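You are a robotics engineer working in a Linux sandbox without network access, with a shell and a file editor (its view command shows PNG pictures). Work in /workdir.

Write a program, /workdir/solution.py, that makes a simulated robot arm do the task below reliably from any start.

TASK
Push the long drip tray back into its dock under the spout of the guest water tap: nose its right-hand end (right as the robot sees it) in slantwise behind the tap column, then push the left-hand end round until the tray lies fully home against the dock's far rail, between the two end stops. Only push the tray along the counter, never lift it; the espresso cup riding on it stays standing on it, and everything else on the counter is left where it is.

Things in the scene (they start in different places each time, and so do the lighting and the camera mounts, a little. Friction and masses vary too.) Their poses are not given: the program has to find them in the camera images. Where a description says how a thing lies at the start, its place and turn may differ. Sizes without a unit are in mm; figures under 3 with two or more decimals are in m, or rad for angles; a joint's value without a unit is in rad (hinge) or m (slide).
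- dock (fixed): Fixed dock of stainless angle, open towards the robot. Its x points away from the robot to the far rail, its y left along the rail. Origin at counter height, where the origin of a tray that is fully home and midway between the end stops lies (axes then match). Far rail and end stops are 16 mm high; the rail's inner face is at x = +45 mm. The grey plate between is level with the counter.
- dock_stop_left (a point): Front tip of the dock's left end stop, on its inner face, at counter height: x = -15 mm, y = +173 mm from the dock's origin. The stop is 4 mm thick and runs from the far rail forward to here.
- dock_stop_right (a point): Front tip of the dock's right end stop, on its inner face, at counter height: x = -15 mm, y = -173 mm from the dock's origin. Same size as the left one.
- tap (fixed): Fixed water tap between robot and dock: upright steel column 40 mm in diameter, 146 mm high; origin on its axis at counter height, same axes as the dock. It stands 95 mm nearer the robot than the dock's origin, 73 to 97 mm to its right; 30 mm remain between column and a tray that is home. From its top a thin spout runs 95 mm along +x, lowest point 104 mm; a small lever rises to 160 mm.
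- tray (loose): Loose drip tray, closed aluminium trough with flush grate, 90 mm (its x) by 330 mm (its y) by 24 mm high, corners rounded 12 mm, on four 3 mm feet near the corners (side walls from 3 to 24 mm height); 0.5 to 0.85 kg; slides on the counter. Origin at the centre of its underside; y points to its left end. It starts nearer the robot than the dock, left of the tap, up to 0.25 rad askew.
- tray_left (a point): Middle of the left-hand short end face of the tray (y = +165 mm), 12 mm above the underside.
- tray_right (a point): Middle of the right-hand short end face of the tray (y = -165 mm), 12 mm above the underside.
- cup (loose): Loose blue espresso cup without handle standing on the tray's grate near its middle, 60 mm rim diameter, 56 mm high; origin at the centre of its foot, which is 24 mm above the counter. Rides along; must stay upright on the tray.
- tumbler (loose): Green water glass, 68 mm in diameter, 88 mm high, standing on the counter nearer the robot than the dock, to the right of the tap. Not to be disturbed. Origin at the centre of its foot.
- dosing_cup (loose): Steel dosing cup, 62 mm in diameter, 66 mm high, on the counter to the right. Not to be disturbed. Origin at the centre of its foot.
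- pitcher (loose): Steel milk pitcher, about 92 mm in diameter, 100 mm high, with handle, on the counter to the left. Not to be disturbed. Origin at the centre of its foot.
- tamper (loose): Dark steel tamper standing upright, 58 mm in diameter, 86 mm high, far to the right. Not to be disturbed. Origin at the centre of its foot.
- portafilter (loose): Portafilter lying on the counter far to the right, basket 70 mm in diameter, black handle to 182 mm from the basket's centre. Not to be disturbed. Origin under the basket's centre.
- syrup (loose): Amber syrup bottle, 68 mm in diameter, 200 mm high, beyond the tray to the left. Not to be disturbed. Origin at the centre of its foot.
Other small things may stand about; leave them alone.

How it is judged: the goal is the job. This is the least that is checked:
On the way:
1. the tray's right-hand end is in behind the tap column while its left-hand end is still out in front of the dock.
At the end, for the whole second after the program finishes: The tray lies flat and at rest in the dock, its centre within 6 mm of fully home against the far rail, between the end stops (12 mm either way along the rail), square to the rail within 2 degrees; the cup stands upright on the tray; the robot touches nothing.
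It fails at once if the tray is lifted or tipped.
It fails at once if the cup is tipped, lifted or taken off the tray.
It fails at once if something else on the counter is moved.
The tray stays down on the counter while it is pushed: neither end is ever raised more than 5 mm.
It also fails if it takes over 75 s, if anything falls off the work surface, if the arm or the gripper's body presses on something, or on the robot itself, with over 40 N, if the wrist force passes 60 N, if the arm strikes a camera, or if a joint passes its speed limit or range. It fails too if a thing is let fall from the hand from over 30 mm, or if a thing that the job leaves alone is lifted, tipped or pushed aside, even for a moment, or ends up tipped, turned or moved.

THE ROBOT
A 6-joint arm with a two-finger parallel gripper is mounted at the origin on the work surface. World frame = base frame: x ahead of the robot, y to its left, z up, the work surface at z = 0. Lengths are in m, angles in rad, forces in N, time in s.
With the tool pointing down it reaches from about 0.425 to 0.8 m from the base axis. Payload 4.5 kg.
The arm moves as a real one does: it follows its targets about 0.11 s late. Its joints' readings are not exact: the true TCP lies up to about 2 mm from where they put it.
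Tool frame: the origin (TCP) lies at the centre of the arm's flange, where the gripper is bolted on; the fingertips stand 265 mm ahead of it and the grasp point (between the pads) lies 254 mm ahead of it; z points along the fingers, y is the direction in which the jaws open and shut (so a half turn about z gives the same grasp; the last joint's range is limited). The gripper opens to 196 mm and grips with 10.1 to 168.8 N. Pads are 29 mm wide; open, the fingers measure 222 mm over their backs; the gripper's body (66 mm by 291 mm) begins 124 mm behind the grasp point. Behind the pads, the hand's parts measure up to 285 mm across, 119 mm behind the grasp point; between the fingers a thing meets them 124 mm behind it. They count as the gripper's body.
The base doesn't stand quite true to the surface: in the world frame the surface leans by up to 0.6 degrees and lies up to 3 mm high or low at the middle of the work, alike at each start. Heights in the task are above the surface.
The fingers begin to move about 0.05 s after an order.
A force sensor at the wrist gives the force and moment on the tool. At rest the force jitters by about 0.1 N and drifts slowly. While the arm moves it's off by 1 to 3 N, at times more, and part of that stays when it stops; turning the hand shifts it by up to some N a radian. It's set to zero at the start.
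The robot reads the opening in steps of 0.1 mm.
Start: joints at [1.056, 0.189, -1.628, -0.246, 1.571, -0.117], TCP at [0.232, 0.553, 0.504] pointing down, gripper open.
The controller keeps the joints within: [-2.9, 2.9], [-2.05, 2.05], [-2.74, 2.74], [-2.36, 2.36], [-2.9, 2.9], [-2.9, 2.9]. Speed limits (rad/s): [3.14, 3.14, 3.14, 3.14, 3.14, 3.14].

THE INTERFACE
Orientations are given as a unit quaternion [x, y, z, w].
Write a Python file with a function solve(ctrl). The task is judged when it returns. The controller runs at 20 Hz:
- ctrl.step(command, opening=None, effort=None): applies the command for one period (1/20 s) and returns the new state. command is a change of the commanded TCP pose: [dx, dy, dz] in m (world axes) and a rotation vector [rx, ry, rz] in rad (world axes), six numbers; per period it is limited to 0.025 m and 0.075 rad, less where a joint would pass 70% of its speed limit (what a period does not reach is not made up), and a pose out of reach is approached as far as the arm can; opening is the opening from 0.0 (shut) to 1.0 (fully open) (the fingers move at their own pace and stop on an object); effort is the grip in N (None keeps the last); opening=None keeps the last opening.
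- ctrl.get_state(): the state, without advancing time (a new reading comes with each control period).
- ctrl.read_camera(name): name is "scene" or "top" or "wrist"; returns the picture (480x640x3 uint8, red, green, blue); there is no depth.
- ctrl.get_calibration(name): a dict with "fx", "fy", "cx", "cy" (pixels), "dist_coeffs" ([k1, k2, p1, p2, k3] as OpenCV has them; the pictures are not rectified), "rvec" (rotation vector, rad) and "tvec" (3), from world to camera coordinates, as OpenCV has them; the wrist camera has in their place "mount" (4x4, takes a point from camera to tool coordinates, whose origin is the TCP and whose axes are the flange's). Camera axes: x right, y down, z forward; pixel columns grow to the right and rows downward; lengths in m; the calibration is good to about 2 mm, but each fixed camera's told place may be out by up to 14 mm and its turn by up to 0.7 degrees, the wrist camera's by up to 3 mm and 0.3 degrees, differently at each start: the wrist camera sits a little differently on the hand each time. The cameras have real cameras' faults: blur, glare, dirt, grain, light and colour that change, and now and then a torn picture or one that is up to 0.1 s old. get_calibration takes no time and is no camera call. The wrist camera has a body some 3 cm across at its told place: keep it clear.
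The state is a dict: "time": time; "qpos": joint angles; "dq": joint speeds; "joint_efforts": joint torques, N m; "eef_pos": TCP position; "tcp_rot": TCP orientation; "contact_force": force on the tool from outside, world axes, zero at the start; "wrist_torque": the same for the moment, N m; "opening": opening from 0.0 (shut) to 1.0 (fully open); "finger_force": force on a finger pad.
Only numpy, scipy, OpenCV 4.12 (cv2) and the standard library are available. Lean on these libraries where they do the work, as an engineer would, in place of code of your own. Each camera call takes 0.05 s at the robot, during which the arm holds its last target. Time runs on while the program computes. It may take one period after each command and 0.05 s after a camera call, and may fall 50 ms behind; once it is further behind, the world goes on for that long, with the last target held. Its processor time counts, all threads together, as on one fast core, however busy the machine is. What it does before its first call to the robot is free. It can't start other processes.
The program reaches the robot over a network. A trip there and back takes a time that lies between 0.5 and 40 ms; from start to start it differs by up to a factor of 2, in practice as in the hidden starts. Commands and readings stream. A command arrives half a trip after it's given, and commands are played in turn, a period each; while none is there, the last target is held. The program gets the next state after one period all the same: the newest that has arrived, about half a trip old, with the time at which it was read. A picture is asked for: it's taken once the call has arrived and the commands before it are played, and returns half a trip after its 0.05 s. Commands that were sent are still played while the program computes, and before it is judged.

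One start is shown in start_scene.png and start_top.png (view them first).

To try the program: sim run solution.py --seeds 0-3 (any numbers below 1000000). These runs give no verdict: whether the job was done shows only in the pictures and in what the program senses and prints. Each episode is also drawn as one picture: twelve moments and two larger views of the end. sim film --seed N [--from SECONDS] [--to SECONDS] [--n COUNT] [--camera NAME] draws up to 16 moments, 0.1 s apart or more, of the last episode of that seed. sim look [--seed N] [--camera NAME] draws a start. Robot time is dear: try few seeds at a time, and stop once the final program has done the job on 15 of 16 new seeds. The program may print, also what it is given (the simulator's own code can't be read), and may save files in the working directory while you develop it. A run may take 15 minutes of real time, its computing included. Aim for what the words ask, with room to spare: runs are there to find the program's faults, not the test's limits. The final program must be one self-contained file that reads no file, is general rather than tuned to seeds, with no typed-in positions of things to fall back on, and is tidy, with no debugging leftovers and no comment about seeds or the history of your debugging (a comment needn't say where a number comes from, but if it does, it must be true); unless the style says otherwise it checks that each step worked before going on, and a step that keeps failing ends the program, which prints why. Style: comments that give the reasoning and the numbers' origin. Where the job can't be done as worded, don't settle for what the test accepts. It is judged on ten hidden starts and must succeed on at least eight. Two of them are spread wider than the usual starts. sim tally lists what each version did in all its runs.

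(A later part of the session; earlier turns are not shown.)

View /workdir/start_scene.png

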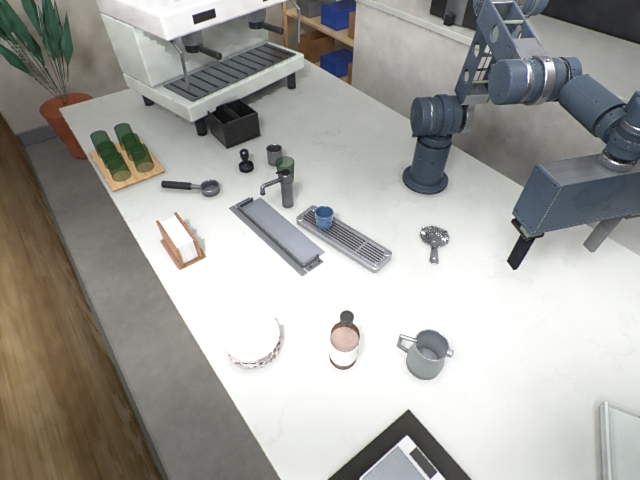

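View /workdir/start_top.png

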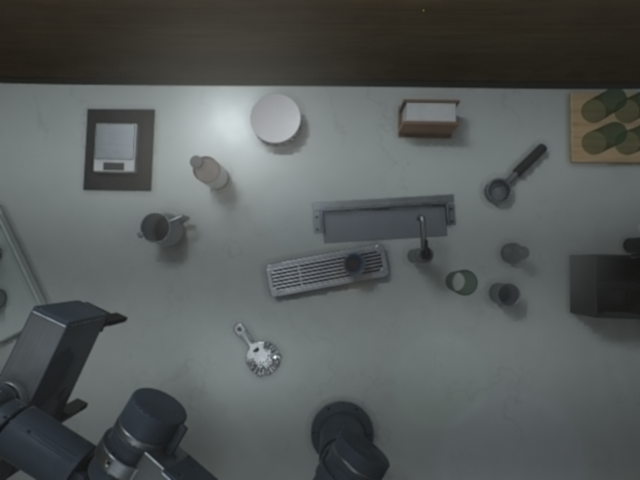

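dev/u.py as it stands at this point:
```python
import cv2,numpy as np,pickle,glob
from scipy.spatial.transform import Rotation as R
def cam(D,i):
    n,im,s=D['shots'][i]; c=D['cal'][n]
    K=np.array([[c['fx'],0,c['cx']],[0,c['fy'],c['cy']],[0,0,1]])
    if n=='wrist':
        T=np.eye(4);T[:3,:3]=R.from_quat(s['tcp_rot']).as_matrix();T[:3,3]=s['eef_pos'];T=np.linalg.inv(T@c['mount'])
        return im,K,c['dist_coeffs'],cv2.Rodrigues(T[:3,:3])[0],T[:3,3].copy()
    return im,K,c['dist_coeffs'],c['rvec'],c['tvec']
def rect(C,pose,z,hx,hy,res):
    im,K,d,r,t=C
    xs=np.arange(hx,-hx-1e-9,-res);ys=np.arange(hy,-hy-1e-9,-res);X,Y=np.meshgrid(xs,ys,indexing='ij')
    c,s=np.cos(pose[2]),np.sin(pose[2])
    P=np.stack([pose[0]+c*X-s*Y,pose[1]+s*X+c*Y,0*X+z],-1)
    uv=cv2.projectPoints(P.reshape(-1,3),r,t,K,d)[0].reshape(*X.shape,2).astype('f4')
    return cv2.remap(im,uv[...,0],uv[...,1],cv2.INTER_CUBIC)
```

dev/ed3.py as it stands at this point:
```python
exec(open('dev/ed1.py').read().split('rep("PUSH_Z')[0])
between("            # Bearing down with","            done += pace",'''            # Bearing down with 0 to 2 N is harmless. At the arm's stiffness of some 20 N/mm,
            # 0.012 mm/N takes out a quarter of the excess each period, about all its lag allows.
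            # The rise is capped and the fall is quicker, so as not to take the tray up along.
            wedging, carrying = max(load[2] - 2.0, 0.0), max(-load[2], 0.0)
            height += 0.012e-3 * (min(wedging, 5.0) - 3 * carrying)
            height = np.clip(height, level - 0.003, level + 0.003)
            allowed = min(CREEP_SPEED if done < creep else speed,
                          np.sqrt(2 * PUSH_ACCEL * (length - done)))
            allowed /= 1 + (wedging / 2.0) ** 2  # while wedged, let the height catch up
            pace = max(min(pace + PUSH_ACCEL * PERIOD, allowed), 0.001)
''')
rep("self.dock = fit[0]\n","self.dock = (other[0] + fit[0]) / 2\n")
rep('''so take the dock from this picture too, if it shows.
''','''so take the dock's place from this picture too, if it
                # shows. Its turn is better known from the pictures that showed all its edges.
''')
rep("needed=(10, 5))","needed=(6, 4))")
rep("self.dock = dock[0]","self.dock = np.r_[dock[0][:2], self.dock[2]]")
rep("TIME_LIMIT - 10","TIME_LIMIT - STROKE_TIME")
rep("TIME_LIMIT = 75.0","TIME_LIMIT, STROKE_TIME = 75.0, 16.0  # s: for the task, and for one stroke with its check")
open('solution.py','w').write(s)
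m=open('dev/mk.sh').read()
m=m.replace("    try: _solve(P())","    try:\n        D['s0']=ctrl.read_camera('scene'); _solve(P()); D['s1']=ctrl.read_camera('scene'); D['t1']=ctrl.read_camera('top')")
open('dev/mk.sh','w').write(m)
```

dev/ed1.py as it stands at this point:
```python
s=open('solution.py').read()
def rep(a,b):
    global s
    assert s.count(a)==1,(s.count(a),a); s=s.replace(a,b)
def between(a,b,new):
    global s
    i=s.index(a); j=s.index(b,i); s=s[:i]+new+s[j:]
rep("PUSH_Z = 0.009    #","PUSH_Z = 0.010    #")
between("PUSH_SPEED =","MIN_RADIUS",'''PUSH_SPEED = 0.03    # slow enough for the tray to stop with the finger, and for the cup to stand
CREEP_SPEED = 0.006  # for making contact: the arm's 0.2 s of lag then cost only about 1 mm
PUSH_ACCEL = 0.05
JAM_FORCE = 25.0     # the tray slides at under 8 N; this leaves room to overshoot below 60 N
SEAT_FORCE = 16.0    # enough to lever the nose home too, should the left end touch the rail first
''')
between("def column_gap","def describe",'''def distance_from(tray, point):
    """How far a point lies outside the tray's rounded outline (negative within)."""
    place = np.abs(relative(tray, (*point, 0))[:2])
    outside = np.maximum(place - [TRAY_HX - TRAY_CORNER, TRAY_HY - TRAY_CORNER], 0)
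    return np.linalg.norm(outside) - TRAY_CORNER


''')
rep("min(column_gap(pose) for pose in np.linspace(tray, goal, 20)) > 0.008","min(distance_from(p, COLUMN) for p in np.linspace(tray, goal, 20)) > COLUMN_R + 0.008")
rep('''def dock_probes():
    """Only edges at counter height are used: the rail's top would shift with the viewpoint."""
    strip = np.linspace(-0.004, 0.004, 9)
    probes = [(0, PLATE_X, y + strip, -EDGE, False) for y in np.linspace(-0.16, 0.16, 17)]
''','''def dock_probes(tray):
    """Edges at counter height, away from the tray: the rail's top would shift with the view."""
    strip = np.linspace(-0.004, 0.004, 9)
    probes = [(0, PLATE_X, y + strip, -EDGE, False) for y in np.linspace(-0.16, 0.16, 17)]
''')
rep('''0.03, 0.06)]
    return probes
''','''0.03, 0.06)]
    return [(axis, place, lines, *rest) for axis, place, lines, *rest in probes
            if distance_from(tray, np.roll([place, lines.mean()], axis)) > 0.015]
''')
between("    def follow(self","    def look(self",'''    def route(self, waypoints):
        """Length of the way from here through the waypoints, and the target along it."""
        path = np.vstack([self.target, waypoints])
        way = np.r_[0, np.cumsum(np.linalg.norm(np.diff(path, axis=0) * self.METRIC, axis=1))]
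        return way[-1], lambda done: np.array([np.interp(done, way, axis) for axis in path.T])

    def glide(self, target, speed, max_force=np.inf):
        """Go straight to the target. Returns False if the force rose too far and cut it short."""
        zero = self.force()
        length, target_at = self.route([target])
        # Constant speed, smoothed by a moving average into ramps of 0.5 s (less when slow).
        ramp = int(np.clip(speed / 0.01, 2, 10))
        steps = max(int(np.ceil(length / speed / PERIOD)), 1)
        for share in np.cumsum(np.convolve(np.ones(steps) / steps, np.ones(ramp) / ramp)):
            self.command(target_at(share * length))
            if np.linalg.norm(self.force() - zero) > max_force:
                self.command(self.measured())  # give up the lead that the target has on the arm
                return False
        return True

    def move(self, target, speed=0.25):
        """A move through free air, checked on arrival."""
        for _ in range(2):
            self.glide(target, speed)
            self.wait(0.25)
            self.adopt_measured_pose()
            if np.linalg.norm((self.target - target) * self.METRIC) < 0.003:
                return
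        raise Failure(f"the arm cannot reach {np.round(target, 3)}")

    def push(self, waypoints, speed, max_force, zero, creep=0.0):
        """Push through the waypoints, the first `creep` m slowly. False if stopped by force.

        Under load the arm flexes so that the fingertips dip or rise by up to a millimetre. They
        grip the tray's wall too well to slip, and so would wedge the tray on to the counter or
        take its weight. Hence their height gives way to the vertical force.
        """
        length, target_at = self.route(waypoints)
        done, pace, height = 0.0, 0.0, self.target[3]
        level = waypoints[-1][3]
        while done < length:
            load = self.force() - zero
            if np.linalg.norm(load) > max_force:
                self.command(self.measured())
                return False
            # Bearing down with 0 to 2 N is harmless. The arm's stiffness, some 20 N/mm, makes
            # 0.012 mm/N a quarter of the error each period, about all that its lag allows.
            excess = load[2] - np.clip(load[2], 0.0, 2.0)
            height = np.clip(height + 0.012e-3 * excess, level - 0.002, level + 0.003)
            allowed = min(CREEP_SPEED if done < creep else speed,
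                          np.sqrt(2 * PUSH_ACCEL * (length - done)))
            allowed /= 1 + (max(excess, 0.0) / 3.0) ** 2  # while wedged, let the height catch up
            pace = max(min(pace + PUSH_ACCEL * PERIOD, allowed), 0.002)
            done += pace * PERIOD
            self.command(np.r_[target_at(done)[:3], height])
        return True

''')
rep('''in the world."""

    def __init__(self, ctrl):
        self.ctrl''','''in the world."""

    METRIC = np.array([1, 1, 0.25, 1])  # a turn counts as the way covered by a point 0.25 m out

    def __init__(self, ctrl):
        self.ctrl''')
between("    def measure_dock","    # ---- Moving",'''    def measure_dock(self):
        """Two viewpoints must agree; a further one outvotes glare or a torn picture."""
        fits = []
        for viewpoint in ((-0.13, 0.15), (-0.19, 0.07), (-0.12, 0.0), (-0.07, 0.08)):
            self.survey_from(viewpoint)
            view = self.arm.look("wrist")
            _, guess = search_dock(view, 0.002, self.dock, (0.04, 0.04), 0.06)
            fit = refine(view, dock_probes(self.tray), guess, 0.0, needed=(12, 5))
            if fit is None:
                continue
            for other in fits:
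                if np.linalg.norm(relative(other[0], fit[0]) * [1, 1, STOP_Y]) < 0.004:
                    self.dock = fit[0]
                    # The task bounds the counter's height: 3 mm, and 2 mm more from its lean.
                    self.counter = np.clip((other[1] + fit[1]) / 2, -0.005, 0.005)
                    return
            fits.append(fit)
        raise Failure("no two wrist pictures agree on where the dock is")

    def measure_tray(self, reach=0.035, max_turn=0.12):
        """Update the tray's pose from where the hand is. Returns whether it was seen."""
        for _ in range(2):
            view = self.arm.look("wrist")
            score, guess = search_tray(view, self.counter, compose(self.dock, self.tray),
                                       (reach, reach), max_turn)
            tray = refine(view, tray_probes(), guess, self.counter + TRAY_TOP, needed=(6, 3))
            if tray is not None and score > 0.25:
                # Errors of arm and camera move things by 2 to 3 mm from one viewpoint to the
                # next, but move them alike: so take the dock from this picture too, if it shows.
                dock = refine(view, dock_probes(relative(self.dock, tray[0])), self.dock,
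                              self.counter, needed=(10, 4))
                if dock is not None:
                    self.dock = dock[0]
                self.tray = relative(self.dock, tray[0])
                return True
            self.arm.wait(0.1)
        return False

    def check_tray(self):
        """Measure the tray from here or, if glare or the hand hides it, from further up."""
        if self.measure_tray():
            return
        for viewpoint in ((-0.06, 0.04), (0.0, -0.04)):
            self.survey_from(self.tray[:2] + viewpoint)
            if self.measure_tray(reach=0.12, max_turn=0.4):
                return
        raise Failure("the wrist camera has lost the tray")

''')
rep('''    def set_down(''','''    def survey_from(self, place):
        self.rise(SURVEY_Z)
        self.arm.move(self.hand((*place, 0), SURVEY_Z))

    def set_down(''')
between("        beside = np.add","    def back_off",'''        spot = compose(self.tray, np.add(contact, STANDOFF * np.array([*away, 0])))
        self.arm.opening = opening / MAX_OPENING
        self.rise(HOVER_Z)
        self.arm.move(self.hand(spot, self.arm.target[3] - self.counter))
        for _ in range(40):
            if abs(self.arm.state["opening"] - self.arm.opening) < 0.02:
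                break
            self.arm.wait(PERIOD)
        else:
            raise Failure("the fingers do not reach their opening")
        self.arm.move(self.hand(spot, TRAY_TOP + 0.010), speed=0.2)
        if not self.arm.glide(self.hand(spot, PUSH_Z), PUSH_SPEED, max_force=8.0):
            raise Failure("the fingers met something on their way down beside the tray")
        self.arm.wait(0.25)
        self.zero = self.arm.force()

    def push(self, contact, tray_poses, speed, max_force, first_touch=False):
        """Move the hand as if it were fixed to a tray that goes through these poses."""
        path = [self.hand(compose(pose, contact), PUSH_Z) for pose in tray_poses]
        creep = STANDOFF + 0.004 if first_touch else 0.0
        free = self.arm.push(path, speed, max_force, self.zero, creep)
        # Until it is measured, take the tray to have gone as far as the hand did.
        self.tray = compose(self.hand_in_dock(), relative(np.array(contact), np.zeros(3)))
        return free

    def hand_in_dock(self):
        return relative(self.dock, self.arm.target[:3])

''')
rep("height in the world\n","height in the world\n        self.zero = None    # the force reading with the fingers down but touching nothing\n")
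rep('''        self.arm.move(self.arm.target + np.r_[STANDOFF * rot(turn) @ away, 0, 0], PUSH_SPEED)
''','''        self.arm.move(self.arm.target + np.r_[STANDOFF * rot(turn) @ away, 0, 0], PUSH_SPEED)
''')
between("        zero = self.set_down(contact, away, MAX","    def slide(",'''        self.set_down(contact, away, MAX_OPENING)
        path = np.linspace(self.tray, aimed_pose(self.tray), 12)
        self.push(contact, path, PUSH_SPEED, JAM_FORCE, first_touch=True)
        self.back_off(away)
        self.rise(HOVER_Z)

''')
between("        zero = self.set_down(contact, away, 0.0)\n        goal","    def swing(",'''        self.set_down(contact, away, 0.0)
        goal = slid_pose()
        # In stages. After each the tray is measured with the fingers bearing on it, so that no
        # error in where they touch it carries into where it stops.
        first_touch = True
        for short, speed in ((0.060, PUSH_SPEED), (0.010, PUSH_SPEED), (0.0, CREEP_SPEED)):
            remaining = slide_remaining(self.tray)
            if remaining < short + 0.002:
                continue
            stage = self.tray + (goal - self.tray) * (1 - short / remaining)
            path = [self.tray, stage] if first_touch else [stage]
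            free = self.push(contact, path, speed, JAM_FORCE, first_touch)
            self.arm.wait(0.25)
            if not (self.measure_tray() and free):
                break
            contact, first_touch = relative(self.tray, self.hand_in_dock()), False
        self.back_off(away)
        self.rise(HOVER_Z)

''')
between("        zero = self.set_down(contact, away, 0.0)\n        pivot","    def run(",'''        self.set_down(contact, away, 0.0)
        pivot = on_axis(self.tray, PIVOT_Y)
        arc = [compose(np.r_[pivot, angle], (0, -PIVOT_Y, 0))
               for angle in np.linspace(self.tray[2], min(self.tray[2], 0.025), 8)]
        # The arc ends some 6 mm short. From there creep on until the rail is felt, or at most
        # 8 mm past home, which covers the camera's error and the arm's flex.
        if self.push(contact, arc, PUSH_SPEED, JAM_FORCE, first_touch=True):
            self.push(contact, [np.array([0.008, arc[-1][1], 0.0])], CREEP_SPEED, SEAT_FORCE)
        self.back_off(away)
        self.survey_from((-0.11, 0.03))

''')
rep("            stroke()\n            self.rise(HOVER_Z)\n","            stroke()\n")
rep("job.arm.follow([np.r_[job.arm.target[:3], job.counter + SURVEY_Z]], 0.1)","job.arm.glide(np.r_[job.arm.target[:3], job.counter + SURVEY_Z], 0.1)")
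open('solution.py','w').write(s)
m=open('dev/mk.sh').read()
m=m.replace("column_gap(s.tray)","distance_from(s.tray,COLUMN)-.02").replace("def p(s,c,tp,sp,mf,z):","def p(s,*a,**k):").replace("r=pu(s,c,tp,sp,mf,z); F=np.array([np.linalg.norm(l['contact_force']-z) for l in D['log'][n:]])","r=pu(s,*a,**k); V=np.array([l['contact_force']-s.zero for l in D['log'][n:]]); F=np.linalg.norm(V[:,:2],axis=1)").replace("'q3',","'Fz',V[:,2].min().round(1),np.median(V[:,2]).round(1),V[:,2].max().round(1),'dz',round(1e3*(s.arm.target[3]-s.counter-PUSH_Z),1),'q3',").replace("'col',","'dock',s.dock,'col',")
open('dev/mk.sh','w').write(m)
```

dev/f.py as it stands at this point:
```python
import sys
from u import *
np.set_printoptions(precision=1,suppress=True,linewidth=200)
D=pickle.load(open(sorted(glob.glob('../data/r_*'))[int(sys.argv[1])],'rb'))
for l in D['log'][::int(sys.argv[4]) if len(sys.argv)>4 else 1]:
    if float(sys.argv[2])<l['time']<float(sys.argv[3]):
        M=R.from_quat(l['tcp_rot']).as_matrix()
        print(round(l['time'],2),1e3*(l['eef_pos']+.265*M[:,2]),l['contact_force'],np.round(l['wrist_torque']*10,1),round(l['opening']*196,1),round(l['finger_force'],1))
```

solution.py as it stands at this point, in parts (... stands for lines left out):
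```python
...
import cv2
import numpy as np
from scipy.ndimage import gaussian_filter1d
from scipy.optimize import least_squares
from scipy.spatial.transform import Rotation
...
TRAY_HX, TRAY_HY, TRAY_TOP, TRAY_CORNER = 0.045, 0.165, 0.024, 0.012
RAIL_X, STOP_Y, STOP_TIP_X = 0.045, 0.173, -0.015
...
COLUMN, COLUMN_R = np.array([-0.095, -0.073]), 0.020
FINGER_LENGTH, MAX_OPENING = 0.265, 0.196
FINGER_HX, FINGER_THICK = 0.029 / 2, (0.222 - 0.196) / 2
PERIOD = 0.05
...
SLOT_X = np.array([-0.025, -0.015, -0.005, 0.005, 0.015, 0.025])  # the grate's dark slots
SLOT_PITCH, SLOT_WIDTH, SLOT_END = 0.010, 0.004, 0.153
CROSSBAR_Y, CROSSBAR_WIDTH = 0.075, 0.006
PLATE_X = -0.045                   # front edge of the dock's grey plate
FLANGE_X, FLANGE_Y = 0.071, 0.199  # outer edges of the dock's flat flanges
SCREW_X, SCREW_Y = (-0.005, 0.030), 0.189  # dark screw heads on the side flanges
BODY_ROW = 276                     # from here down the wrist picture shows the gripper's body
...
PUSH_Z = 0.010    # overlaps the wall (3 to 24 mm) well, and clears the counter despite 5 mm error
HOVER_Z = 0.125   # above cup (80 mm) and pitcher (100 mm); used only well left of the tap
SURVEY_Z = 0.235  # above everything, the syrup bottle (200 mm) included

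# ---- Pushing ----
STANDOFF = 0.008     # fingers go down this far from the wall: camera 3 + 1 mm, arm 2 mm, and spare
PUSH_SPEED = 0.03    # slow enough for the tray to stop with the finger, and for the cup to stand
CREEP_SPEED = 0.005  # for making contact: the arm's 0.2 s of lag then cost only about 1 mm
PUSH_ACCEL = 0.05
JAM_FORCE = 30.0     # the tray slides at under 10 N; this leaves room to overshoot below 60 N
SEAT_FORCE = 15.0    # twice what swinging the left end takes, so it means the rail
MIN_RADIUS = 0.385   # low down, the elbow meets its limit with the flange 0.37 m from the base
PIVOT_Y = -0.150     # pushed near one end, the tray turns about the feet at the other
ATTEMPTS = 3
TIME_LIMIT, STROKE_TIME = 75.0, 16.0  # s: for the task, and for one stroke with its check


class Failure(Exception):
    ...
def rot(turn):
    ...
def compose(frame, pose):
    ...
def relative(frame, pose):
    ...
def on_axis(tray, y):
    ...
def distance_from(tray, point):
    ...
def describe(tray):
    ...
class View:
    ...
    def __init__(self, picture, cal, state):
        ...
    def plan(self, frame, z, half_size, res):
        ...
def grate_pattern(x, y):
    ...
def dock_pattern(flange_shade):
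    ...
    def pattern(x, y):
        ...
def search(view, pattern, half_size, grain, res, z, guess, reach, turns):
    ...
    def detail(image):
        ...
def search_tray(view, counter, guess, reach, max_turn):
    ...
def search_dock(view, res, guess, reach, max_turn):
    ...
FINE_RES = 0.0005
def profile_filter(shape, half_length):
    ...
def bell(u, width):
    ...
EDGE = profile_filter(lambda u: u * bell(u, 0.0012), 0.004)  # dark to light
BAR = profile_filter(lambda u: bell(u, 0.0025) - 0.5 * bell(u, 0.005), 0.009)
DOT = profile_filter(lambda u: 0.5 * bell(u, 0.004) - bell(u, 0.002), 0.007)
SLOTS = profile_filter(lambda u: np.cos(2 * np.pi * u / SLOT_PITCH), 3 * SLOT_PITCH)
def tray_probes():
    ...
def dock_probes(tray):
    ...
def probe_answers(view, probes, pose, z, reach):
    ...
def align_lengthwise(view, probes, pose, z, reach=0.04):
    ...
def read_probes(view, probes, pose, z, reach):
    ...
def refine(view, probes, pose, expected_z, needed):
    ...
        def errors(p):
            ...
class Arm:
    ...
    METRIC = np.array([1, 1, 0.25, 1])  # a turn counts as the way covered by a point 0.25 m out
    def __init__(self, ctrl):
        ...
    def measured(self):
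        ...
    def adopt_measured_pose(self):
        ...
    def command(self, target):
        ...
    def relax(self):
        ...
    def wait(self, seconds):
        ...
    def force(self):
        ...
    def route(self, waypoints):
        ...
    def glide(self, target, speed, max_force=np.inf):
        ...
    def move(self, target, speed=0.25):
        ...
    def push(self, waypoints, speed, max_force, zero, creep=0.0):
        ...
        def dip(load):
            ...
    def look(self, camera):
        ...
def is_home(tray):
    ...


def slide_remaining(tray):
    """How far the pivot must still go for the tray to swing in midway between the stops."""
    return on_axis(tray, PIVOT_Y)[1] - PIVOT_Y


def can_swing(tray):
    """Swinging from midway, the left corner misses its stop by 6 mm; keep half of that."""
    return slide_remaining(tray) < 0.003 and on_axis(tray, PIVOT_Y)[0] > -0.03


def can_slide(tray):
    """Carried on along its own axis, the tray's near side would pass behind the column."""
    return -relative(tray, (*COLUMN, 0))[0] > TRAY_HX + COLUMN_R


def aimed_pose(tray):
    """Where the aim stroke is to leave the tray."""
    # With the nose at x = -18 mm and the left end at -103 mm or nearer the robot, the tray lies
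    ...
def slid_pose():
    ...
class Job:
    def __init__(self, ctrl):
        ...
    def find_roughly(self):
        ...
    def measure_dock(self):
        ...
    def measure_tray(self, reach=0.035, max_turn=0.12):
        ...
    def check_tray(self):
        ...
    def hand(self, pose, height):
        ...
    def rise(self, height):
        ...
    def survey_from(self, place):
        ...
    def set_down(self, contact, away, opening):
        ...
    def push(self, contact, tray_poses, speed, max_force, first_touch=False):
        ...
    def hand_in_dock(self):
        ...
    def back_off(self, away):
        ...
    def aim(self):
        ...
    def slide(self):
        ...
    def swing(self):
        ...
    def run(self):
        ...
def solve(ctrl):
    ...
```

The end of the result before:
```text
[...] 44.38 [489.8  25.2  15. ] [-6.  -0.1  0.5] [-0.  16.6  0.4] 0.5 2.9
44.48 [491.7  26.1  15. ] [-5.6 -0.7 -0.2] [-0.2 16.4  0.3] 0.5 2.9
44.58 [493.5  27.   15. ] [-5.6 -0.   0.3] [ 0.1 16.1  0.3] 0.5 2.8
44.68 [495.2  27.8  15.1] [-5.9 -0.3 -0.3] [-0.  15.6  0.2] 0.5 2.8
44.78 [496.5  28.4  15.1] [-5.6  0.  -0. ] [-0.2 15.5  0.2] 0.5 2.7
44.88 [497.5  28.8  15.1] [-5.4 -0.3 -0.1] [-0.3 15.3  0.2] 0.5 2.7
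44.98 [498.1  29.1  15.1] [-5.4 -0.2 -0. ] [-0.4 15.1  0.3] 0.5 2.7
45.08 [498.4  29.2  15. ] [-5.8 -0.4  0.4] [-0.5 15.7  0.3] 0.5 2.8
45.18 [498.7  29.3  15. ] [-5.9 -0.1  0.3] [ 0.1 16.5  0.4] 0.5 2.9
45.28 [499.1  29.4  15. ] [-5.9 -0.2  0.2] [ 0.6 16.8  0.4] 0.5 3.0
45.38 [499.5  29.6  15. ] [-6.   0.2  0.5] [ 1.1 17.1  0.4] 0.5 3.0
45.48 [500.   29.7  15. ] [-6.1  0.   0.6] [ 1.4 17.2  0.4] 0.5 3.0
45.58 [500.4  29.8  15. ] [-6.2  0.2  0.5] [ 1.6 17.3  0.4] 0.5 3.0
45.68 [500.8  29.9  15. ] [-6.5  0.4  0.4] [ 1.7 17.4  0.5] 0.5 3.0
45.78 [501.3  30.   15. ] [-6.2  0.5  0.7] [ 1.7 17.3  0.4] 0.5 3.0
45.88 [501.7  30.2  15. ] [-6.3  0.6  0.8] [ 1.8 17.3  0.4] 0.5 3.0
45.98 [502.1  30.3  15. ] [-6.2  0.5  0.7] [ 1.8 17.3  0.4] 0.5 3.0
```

```bash
cd /workdir/dev; cat > t7.py <<'E'
import sys; sys.path.insert(0,'..')
from u import *
from solution import *
np.set_printoptions(precision=3,suppress=True)
D=pickle.load(open(sorted(glob.glob('../data/a_*'))[1],'rb'))
im,K,d,r,t=cam(D,2); im=cv2.resize(im,None,fx=6,fy=6,interpolation=cv2.INTER_CUBIC)
top=View(D['shots'][0][1],D['cal']['top'],None)
for (x,y) in [(.262,-.08)]:
  for z in (0,.05,.1,.15):
    a=np.linspace(0,6.28,40); P=np.c_[x+.04*np.cos(a),y+.04*np.sin(a),z+0*a]
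    cv2.polylines(im,[np.int32(cv2.projectPoints(P,r,t,K,d)[0]*6+2.5)],True,(255,0,0),1)
A=im[100*6:220*6,310*6:430*6,::-1]
o=[]
cal=D['cal']['top']
for i in (14,16,26,36,10,31,37,4):
    v=View(cv2.imread(f'../tops/{i}.png')[:,:,::-1].copy(),cal,None)
    s1,t=search_tray(v,0,np.array([.55,0,0]),(.25,.42),.6); s2,d=search_dock(v,.004,compose(t,(.15,-.15,0)),(.09,.12),.46); r=relative(d,t)
    res=.0015;h=np.array([.27,.36]);fr=np.array([.45,0,0])
    a=cv2.cvtColor(cv2.normalize(v.plan(fr,.10,h,res)[0],None,0,255,cv2.NORM_MINMAX).astype('u1'),cv2.COLOR_GRAY2BGR)
    def box(p,hx,hy,c):
        P=[ (relative(fr,compose(d,compose(p,(sx*hx,sy*hy,0))))[:2]+h)[::-1]/res for sx,sy in((1,1),(1,-1),(-1,-1),(-1,1))]
        cv2.polylines(a,[np.int32(P)],True,c,1)
    box(compose(r,(-.068,.03,0)),.033,.1455,(0,0,255));box(compose(r,(-.068,.03,0)),.0145,.111,(0,0,255)); box(compose(aimed_pose(r),(-.06,.03,0)),.033,.1455,(0,160,255))
    box(compose(slid_pose(),(-.072,.08,.85)),.033,.1455,(255,0,0)); box(np.array([-.064,.08,.85]),.033,.1455,(255,0,255)); box(compose(slid_pose(),(-.036,.178,0)),.033,.1455,(0,255,0))
    o.append(a[::-1,::-1])
B=np.vstack([np.hstack(o[:3]),np.hstack(o[3:6]),np.hstack(o[6:]+[cv2.resize(A,o[0].shape[1::-1])])]); cv2.imwrite('../m.png',B)
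E
python3 t7.py
```

View /workdir/m.png

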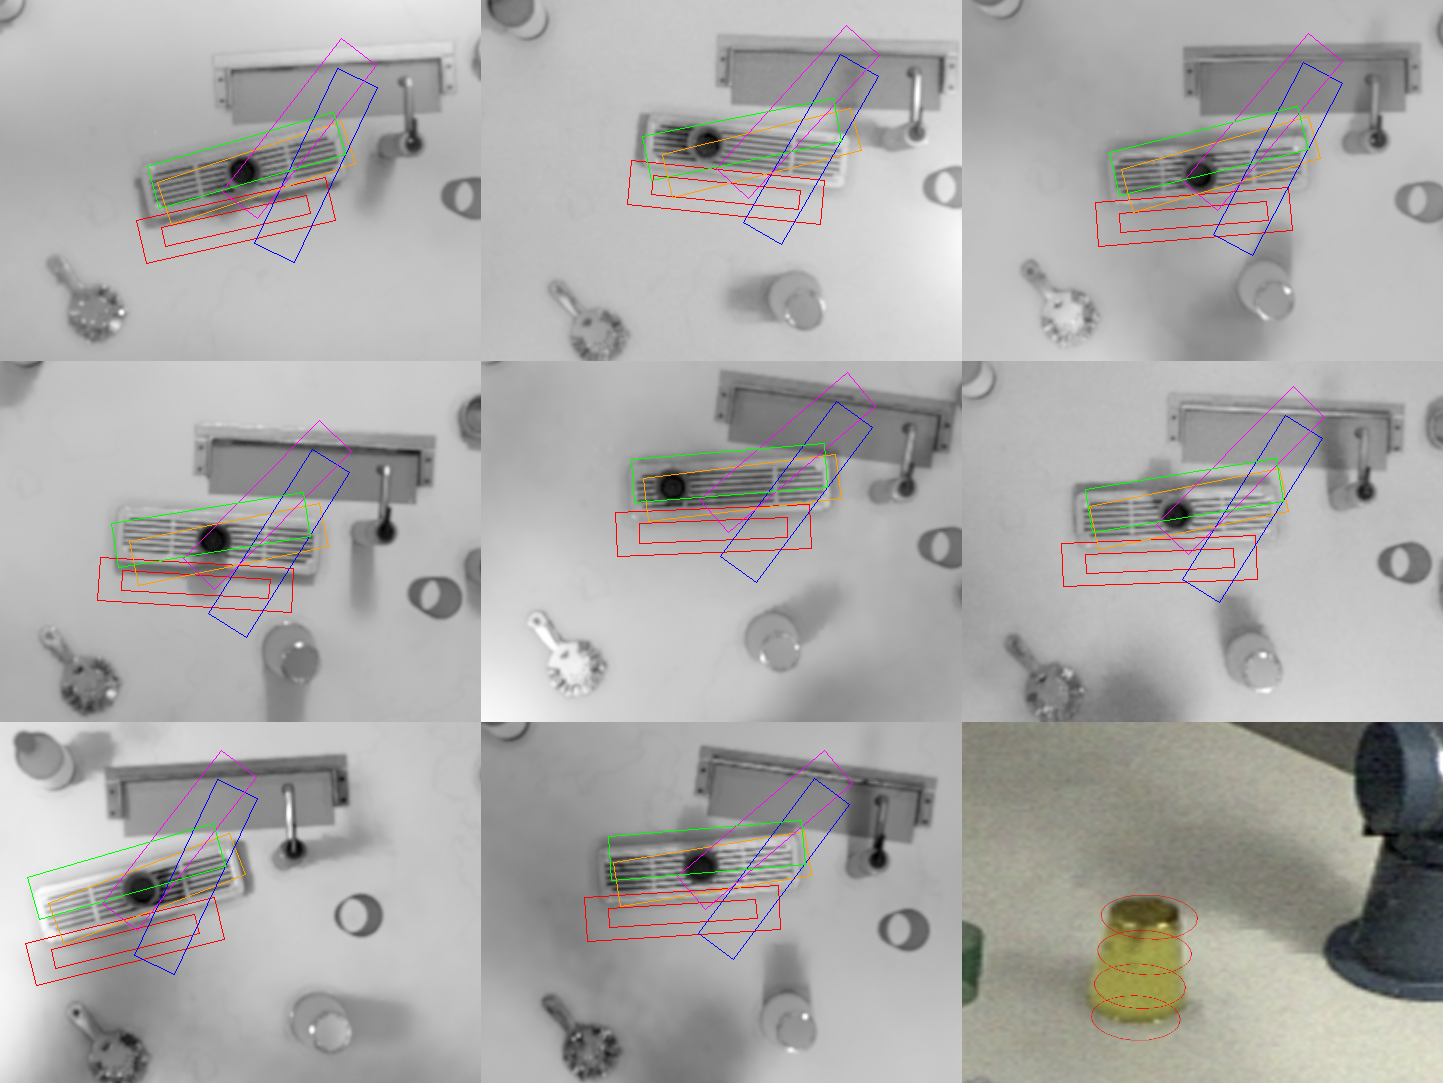

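```bash
cd /workdir; cat > dev/ed5.py <<'E'
exec(open('dev/ed1.py').read().split('rep("PUSH_Z')[0])
rep("SEAT_FORCE = 15.0    # twice","SEAT_FORCE = 13.0    # about twice")
rep("MIN_RADIUS = 0.385","MIN_RADIUS = 0.380")
between("def can_swing","def can_slide",'''def can_swing(tray):
    """The nose is behind the column, and the left end will pass its stop or is past it."""
    # Swinging from midway, the left corner misses the stop's tip by 6 mm; keep half of that.
    passes_stop = slide_remaining(tray) < 0.003 or (tray[2] < 0.12 and abs(tray[1]) < 0.012)
    return passes_stop and on_axis(tray, PIVOT_Y)[0] > -0.03


''')
open('solution.py','w').write(s)
E
python3 dev/ed5.py; sh dev/mk.sh; cp dev/rec.py dev/wide.py; cat >> dev/wide.py <<'E'

_ct=Job.check_tray
def ct(s):
    _ct(s)
    if not hasattr(s,'skewed'):
        s.skewed=True
        c,a=(-TRAY_HX-FINGER_HX,0.13,0),(-1,0); s.set_down(c,a,0.0)
        pv=on_axis(s.tray,PIVOT_Y)
        s.push(c,[compose(np.r_[pv,t],(0,-PIVOT_Y,0)) for t in np.linspace(s.tray[2],-.26,5)],PUSH_SPEED,JAM_FORCE,first_touch=True)
        s.back_off(a); s.rise(HOVER_Z); _ct(s)
Job.check_tray=ct
E
sim run dev/wide.py --seeds 48 | cut -c1-150; cd dev; python3 -c "
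from u import *
o=[]
for f in sorted(glob.glob('../data/r_*'))[-5:]:
  D=pickle.load(open(f,'rb'))
  g=lambda im:cv2.normalize(cv2.GaussianBlur(cv2.cvtColor(im,cv2.COLOR_RGB2GRAY),(0,0),.7),None,0,255,cv2.NORM_MINMAX)
  a,b=g(D['s0']),g(D['s1']); c,d=g(D['shots'][0][1]),g(D['t1'])
  o.append(np.hstack([np.dstack([a,a,b])[110:400,130:530],np.dstack([c,c,d])[110:400,100:560]]))
o.append(o[0]*0)
cv2.imwrite('../m.png',np.hstack([np.vstack(o[:3]),np.vstack(o[3:])]))"
```

View /workdir/m.png

```bash
cd /workdir; sed -n '255,620p' solution.py; awk 'length>100' solution.py
```

```text
seed 48: ran (64.4 s, 0.57 s of it while the program computed)
  peaks (forces smoothed over 0.04 s; joint_speed as a share of its limit): {'wrist_N': 14.72, 'joint_speed': 0.35}
  printed:
      dock [ 0.6754 -0.1281  0.04  ] [ 0.6686 -0.1125  0.0494] 0.0034207337115878256 3
      t=5.7 look True exp [-0.1303  0.1722 -0.1   ] got [-0.1273  0.1708 -0.108 ] hand [-0.0389 -0.1605  0.0981] dock [ 0.6684 -0.1124  0.0494] col 0.
      t=15.9 push True F med/max 5.0 9.3 Fz -2.5 1.4 9.6 dz 0.5 q3 -2.297
      t=17.8 look True exp [-0.1049  0.1666 -0.26  ] got [-0.1018  0.1651 -0.261 ] hand [-0.0704  0.1311  0.0027] dock [ 0.6668 -0.1134  0.0494] col 0
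    tray starts at x -101.8 mm, y 165.1 mm, -15.0 deg
      t=30.0 push True F med/max 4.8 9.2 Fz -3.4 0.2 7.4 dz -0.3 q3 -2.306
      t=31.9 look True exp [-0.0605  0.1351  0.2605] got [-0.0529  0.1287  0.1853] hand [-0.0783  0.0264  0.0723] dock [ 0.6665 -0.1083  0.0494] col 0
    after aim: tray at x -52.9 mm, y 128.7 mm, 10.6 deg
      t=41.0 push True F med/max 3.4 7.5 Fz -2.4 0.2 2.6 dz -0.4 q3 -2.15
      t=41.3 look True exp [-0.0419  0.0569  0.2042] got [-0.0374  0.0606  0.2448] hand [-0.0345  0.1768 -0.0406] dock [ 0.6665 -0.1083  0.0494] col 0
      t=43.7 push True F med/max 6.7 8.3 Fz -2.8 0.3 3.0 dz -1.0 q3 -2.15
      t=44.0 look True exp [-0.0333  0.0063  0.2238] got [-0.0331  0.0074  0.2245] hand [-0.0349  0.1757 -0.0413] dock [ 0.6665 -0.1083  0.0494] col 0
      t=46.2 push True F med/max 6.4 7.1 Fz -0.7 0.4 0.8 dz -1.1 q3 -2.145
      t=46.5 look True exp [-0.0326 -0.0036  0.22  ] got [-0.0324 -0.0033  0.22  ] hand [-0.0352  0.1755 -0.0413] dock [ 0.6665 -0.1083  0.0494] col 0
      t=48.4 look True exp [-0.0324 -0.0033  0.22  ] got [-0.0323 -0.0037  0.22  ] hand [-0.0356  0.185  -0.0407] dock [ 0.6665 -0.1083  0.0494] col 0
    after slide: tray at x -32.3 mm, y -3.7 mm, 12.6 deg
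      t=57.6 push True F med/max 4.6 8.7 Fz -2.4 -0.1 3.7 dz -0.3 q3 -2.171
      t=58.9 push False F med/max 5.4 13.0 Fz 0.3 0.7 7.2 dz -0.8 q3 -2.009
      t=62.9 look True exp [0.0006 0.     0.0152] got [-0.0006  0.0052 -0.0016] hand [-0.1115  0.0285  0.0022] dock [ 0.669  -0.112   0.0494] col 0.02
    after swing: tray at x -0.6 mm, y 5.2 mm, -0.1 deg
    done: the tray is home
seed 48 drawn, picture: /workdir/pics/film_13_48.png
1 run
```

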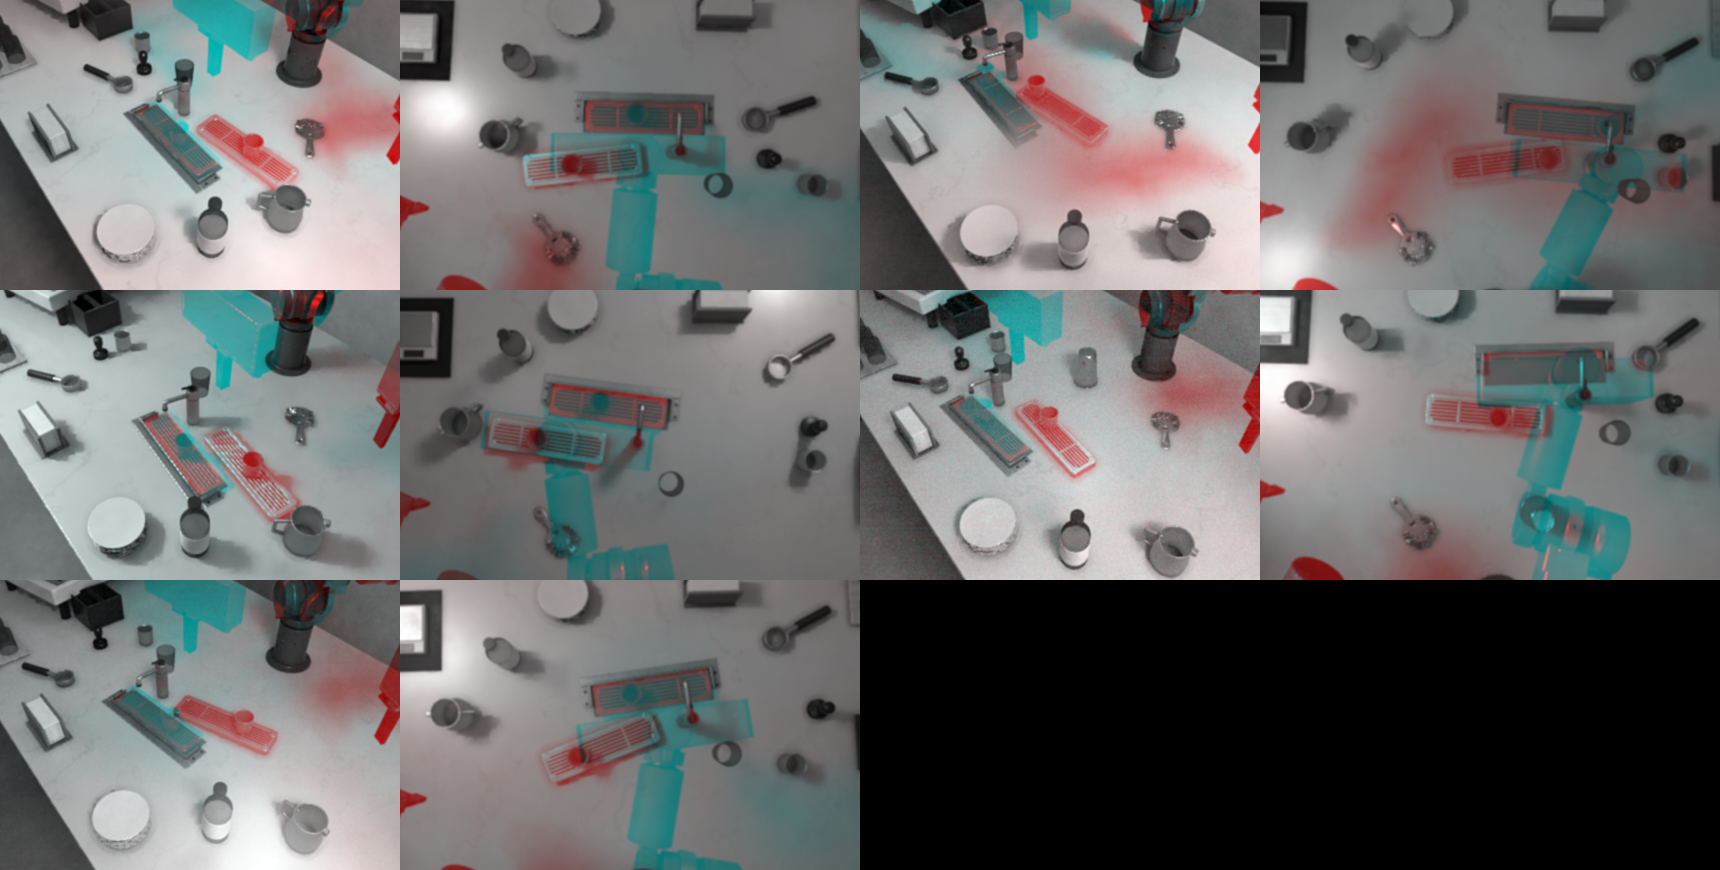

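```text
    for the end of the plate.
    """
    votes = np.zeros(2 * round(reach / FINE_RES) + 1)
    for axis, _, _, answer in probe_answers(view, probes, pose, z, reach):
        if axis == 1:
            votes += np.clip(answer, 0.0, 0.12)  # capped, so a strong edge has only one vote
    best = gaussian_filter1d(votes, 0.0015 / FINE_RES).argmax()
    return compose(pose, (0, best * FINE_RES - reach, 0))


def read_probes(view, probes, pose, z, reach):
    """Linear equations A @ (dx, dy, turn, growth) = b, one for each probe that finds its mark."""
    rows, shifts = [], []
    for axis, place, across, answer in probe_answers(view, probes, pose, z, reach):
        i = answer.argmax()
        if answer[i] < 0.04 or i in (0, len(answer) - 1):
            continue  # hidden, or too faint to tell from grain
        before, peak, after = answer[i - 1:i + 2]
        fraction = 0.5 * (before - after) / (before - 2 * peak + after)
        shifts.append((i - len(answer) // 2 + fraction) * FINE_RES)
        rows.append([1, 0, -across, place] if axis == 0 else [0, 1, across, place])
    return np.reshape(rows, (-1, 4)), np.array(shifts)


def refine(view, probes, pose, expected_z, needed):
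    """Fine (pose, height) of a thing, or None unless `needed` (x, y) probes agree on it.

    The thing's apparent size gives its height, so neither the counter's nor the camera's height
    error turns into an error of place.
    """
    z = expected_z
    for reach in (0.0045, 0.004, 0.003):  # under half the slots' pitch, so none passes for the next
        A, b = read_probes(view, probes, pose, z, reach)
        if np.any(A[:, :2].sum(0) < needed):
            return None
        depth = view.eye[2] - z

        def errors(p):
            # A weak pull to the expected height holds the size when one end is out of sight.
            return np.r_[A @ p - b, 0.1 * (z + p[3] * depth - expected_z)]

        p = np.zeros(4)
        for loss in ("soft_l1", "cauchy"):  # cup, spout and shadows mislead some probes
            p = least_squares(errors, p, loss=loss, f_scale=0.0005, x_scale=[1, 1, 10, 10]).x
        pose = compose(pose, p[:3])
        pose[:2] = view.eye[:2] + (pose[:2] - view.eye[:2]) / (1 + p[3])
        z = view.eye[2] - depth / (1 + p[3])
    agreeing = A[np.abs(A @ p - b) < 0.0012, :2].sum(0)
    return (pose, z) if np.all(agreeing >= needed) else None


# ============================================= Arm ==============================================

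class Arm:
    """Smooth, force-guarded moves of the fingertips, given as (x, y, turn, z) in the world."""

    METRIC = np.array([1, 1, 0.25, 1])  # a turn counts as the way covered by a point 0.25 m out

    def __init__(self, ctrl):
        self.ctrl = ctrl
        self.state = ctrl.get_state()
        self.opening = None
        self.adopt_measured_pose()

    def measured(self):
        turn = Rotation.from_quat(self.state["tcp_rot"]).as_matrix()
        tip = self.state["eef_pos"] + FINGER_LENGTH * turn[:, 2]
        return np.array([tip[0], tip[1], np.arctan2(turn[0, 1], -turn[1, 1]), tip[2]])

    def adopt_measured_pose(self):
        """Commands are increments; at rest and free, the measured pose is their true sum."""
        self.position = np.array(self.state["eef_pos"])
        self.rotation = Rotation.from_quat(self.state["tcp_rot"])
        self.target = self.measured()

    def command(self, target):
        x, y, turn, z = target
        # The hand points straight down, except that it leans outwards, keeping both fingertips
        # level, where the flange would otherwise come too near the base.
        lean = np.clip((MIN_RADIUS - np.hypot(x, y)) / FINGER_LENGTH, 0.0, 0.2)
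        rotation = Rotation.from_euler("ZYX", [turn, lean, np.pi])
        position = np.array([x, y, z]) - rotation.apply([0, 0, FINGER_LENGTH])
        change = np.r_[position - self.position, (rotation * self.rotation.inv()).as_rotvec()]
        self.state = self.ctrl.step(change, opening=self.opening)
        self.position, self.rotation, self.target = position, rotation, np.array(target)

    def relax(self):
        """Take the load off by giving up the lead that the target has on the arm."""
        self.command(self.measured())

    def wait(self, seconds):
        for _ in range(round(seconds / PERIOD)):
            self.command(self.target)

    def force(self):
        return np.array(self.state["contact_force"])

    def route(self, waypoints):
        """Length of the way from here through the waypoints, and the target along it."""
        path = np.vstack([self.target, waypoints])
        way = np.r_[0, np.cumsum(np.linalg.norm(np.diff(path, axis=0) * self.METRIC, axis=1))]
        return way[-1], lambda done: np.array([np.interp(done, way, axis) for axis in path.T])

    def glide(self, target, speed, max_force=np.inf):
        """Go straight to the target. Returns False if the force rose too far and cut it short."""
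        zero = self.force()
        length, target_at = self.route([target])
        # Constant speed, smoothed by a moving average into ramps of 0.5 s (less when slow).
        ramp = int(np.clip(speed / 0.01, 2, 10))
        steps = max(int(np.ceil(length / speed / PERIOD)), 1)
        for share in np.cumsum(np.convolve(np.ones(steps) / steps, np.ones(ramp) / ramp)):
            self.command(target_at(share * length))
            if np.linalg.norm(self.force() - zero) > max_force:
                self.relax()
                return False
        return True

    def move(self, target, speed=0.25):
        """A move through free air, checked on arrival."""
        for _ in range(2):
            self.glide(target, speed)
            self.wait(0.25)
            self.adopt_measured_pose()
            if np.linalg.norm((self.target - target) * self.METRIC) < 0.003:
                return
        raise Failure(f"the arm cannot reach {np.round(target, 3)}")

    def push(self, waypoints, speed, max_force, zero, creep=0.0):
        """Push through the waypoints, the first `creep` m slowly. False if brought to a stop.

        Pushing outwards flexes the arm so that the fingertips dip, and inwards so that they
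        rise. They grip the tray's wall too well to slip, and so would wedge the tray on to the
        counter or take its weight. Hence their height is steered to keep the vertical force low.
        """
        length, target_at = self.route(waypoints)
        level, deadline = waypoints[-1][3], self.state["time"] + length / speed + 8.0
        outwards = self.target[:2] / np.linalg.norm(self.target[:2])

        def dip(load):
            # Some 0.17 mm a newton were measured. A little less is made up, and only for loads
            # that sliding accounts for, since too much would raise the tray.
            return 0.15e-3 * np.clip(-load[:2] @ outwards, -5.0, 5.0)

        done, pace, flex = 0.0, 0.0, dip(self.force() - zero)
        height = self.target[3] - flex
        while done < length:
            load = self.force() - zero
            if np.linalg.norm(load) > max_force or self.state["time"] > deadline:
                self.relax()
                return False
            flex += 0.5 * (dip(load) - flex)
            # Feedback does the rest. Bearing down with up to 2 N is harmless. At some 20 N/mm,
            # 0.01 mm/N takes out a fifth of the excess each period, about all the lag allows.
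            # The rise is capped and the fall is quicker, so as not to take the tray up along.
            wedging, carrying = max(load[2] - 2.0, 0.0), max(-load[2], 0.0)
            height += 0.01e-3 * (min(wedging, 5.0) - 2.5 * carrying)
            height = np.clip(height, level - 0.003, level + 0.003)
            allowed = min(CREEP_SPEED if done < creep else speed,
                          np.sqrt(2 * PUSH_ACCEL * (length - done)))
            allowed *= max(1 - wedging / 4.0, 0.0)  # while wedged, wait for the height
            pace = min(pace + PUSH_ACCEL * PERIOD, allowed)
            done += pace * PERIOD
            self.command(np.r_[target_at(done)[:3], height + flex])
        return True

    def look(self, camera):
        picture = self.ctrl.read_camera(camera)
        self.state = self.ctrl.get_state()
        return View(picture, self.ctrl.get_calibration(camera), self.state)


# ======================================= Planning strokes =======================================
# All in the dock's frame.

def is_home(tray):
    """Half the task's 6 mm and 2 degrees; the stops themselves allow only 8 mm along the rail."""
    return abs(tray[0]) < 0.003 and abs(tray[1]) < 0.010 and abs(tray[2]) < np.radians(1)


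def slide_remaining(tray):
    """How far the pivot must still go for the tray to swing in midway between the stops."""
    return on_axis(tray, PIVOT_Y)[1] - PIVOT_Y


def can_swing(tray):
    """The nose is behind the column, and the left end will pass its stop or is past it."""
    # Swinging from midway, the left corner misses the stop's tip by 6 mm; keep half of that.
    passes_stop = slide_remaining(tray) < 0.003 or (tray[2] < 0.12 and abs(tray[1]) < 0.012)
    return passes_stop and on_axis(tray, PIVOT_Y)[0] > -0.03


def can_slide(tray):
    """Carried on along its own axis, the tray's near side would pass behind the column."""
    return -relative(tray, (*COLUMN, 0))[0] > TRAY_HX + COLUMN_R


def aimed_pose(tray):
    """Where the aim stroke is to leave the tray."""
    # With the nose at x = -18 mm and the left end at -103 mm or nearer the robot, the tray lies
    # at 0.26 rad or more, and clears the column, the rail and the left stop's tip by 7 mm or more.
    # The left end goes no more than 50 mm forward, since bottle and pitcher stand beyond it.
    nose_x = -0.018
    left_x = min(on_axis(tray, TRAY_HY)[0] + 0.050, -0.103)
    turn = np.arcsin((nose_x - left_x) / (2 * TRAY_HY))
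    # The fingers' friction also carries the tray to the right, as far as the column allows. That
    # draws it away from the pitcher, and the next stroke's fingers go down where it lay before.
    for shift in np.arange(0.030, -0.001, -0.002):
        goal = np.array([(nose_x + left_x) / 2, tray[1] - shift, turn])
        if min(distance_from(p, COLUMN) for p in np.linspace(tray, goal, 20)) > COLUMN_R + 0.008:
            break
    return goal


def slid_pose():
    """Where the slide stroke is to leave the tray."""
    # With the nose on the rail, 0.22 rad lies midway between the left end catching on its stop
    # (under 0.17 rad) and the tray wedging against the column (over 0.28 rad).
    turn = 0.22
    nose_corner = np.array([TRAY_HX - TRAY_CORNER, -TRAY_HY + TRAY_CORNER])
    return np.array([RAIL_X - TRAY_CORNER - (rot(turn) @ nose_corner)[0],
                     PIVOT_Y * (1 - np.cos(turn)), turn])


# ============================================ The job ===========================================

class Job:
    def __init__(self, ctrl):
        self.arm = Arm(ctrl)
        self.dock = None    # in the world
        self.tray = None    # in the dock
        self.counter = 0.0  # the counter's height in the world
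        self.zero = None    # the force reading with the fingers down but touching nothing

    # ---- Looking ----

    def find_roughly(self):
        for _ in range(ATTEMPTS):
            view = self.arm.look("top")
            # The window covers the arm's reach in front of it; the dock lies beyond the tray.
            tray_score, tray = search_tray(view, 0.0, np.array([0.55, 0, 0]), (0.25, 0.42), 0.6)
            dock_score, dock = search_dock(view, 0.004, compose(tray, (0.15, -0.15, 0)),
                                           (0.09, 0.12), 0.46)
            if min(tray_score, dock_score) > 0.25:  # true matches score 0.35 to 0.8
                self.dock, self.tray = dock, relative(dock, tray)
                return
            self.arm.wait(0.3)
        raise Failure("the top camera does not show both tray and dock")

    def measure_dock(self):
        """Two viewpoints must agree; a further one outvotes glare or a torn picture."""
        fits = []
        # From near the dock's middle line the spout hides neither end of it.
        for viewpoint in ((-0.12, -0.02), (-0.19, 0.03), (-0.15, -0.07), (-0.07, 0.02)):
            self.survey_from(viewpoint)
            view = self.arm.look("wrist")
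            _, guess = search_dock(view, 0.002, self.dock, (0.04, 0.04), 0.06)
            probes = dock_probes(self.tray)
            guess = align_lengthwise(view, probes, guess, 0.0)
            fit = refine(view, probes, guess, 0.0, needed=(12, 5))
            if fit is None:
                continue
            for other in fits:
                if np.linalg.norm(relative(other[0], fit[0]) * [1, 1, STOP_Y]) < 0.004:
                    self.dock = (other[0] + fit[0]) / 2
                    # The task bounds the counter's height: 3 mm, and 2 mm more from its lean.
                    self.counter = np.clip((other[1] + fit[1]) / 2, -0.005, 0.005)
                    return
            fits.append(fit)
        raise Failure("no two wrist pictures agree on where the dock is")

    def measure_tray(self, reach=0.035, max_turn=0.12):
        """Update the tray's pose from where the hand is. Returns whether it was seen."""
        for _ in range(2):
            view = self.arm.look("wrist")
            score, guess = search_tray(view, self.counter, compose(self.dock, self.tray),
                                       (reach, reach), max_turn)
            tray = refine(view, tray_probes(), guess, self.counter + TRAY_TOP, needed=(6, 3))
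            if tray is not None and score > 0.25:
                # Errors of arm and camera move things by 2 to 3 mm from one viewpoint to the
                # next, but move them alike: so take the dock's place from this picture too, if it
                # shows. Its turn is better known from the pictures that showed all its edges.
                dock = refine(view, dock_probes(relative(self.dock, tray[0])), self.dock,
                              self.counter, needed=(6, 2))
                if dock is not None:
                    self.dock = np.r_[dock[0][:2], self.dock[2]]
                self.tray = relative(self.dock, tray[0])
                return True
            self.arm.wait(0.1)
        return False

    def check_tray(self):
        """Measure the tray from here or, if glare or the hand hides it, from further up."""
        if self.measure_tray():
            return
        for viewpoint in ((-0.06, 0.04), (0.0, -0.04)):
            self.survey_from(self.tray[:2] + viewpoint)
            if self.measure_tray(reach=0.12, max_turn=0.4):
                return
        raise Failure("the wrist camera has lost the tray")

    # ---- Moving ----

    def hand(self, pose, height):
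        """The arm's target for a hand pose in the dock and a height above the counter."""
        return np.r_[compose(self.dock, pose), self.counter + height]

    def rise(self, height):
        if self.arm.target[3] < self.counter + height - 0.002:
            self.arm.move(np.r_[self.arm.target[:3], self.counter + height])

    def survey_from(self, place):
        self.rise(SURVEY_Z)
        self.arm.move(self.hand((*place, 0), SURVEY_Z))

    def set_down(self, contact, away, opening):
        """Lower the fingers beside the tray, STANDOFF `away` from the `contact` hand pose."""
        spot = compose(self.tray, np.add(contact, STANDOFF * np.array([*away, 0])))
        self.arm.opening = opening / MAX_OPENING
        self.rise(HOVER_Z)
        self.arm.move(self.hand(spot, self.arm.target[3] - self.counter))
        for _ in range(40):
            if abs(self.arm.state["opening"] - self.arm.opening) < 0.02:
                break
            self.arm.wait(PERIOD)
        else:
            raise Failure("the fingers do not reach their opening")
        self.arm.move(self.hand(spot, TRAY_TOP + 0.010), speed=0.2)
        if not self.arm.glide(self.hand(spot, PUSH_Z), PUSH_SPEED, max_force=8.0):
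            raise Failure("the fingers met something on their way down beside the tray")
        self.arm.wait(0.25)
        self.zero = self.arm.force()

    def push(self, contact, tray_poses, speed, max_force, first_touch=False):
        """Move the hand as if it were fixed to a tray that goes through these poses."""
        path = [self.hand(compose(pose, contact), PUSH_Z) for pose in tray_poses]
        creep = STANDOFF + 0.004 if first_touch else 0.0
        free = self.arm.push(path, speed, max_force, self.zero, creep)
        # Until it is measured, take the tray to have gone as far as the hand did.
        self.tray = compose(self.hand_in_dock(), relative(np.array(contact), np.zeros(3)))
        return free

    def hand_in_dock(self):
        return relative(self.dock, self.arm.target[:3])

    def back_off(self, away):
        """Leave the wall sideways first: a finger rubbing upwards could lift the tray."""
        turn = self.dock[2] + self.tray[2]
        self.arm.relax()
        self.arm.move(self.arm.target + np.r_[STANDOFF * rot(turn) @ away, 0, 0], PUSH_SPEED)

    # ---- The three strokes ----

    def aim(self):
        # Two fingers either side of the tray's middle fix its turn as well as its place. The
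        # hand is 30 mm left of the middle so that its body, lower than the tap, stays clear of it.
        contact, away = (-TRAY_HX - FINGER_HX, 0.030, 0), (-1, 0)
        self.set_down(contact, away, MAX_OPENING)
        path = np.linspace(self.tray, aimed_pose(self.tray), 12)
        self.push(contact, path, PUSH_SPEED, JAM_FORCE, first_touch=True)
        self.back_off(away)
        self.rise(HOVER_Z)

    def slide(self):
        # The fingers take the end face by its near corner, furthest from pitcher and bottle. Off
        # centre like this they also steer the nose away from the column, on to the rail.
        contact, away = np.array([-0.022 - FINGER_HX, TRAY_HY + FINGER_THICK, 0]), (0, 1)
```

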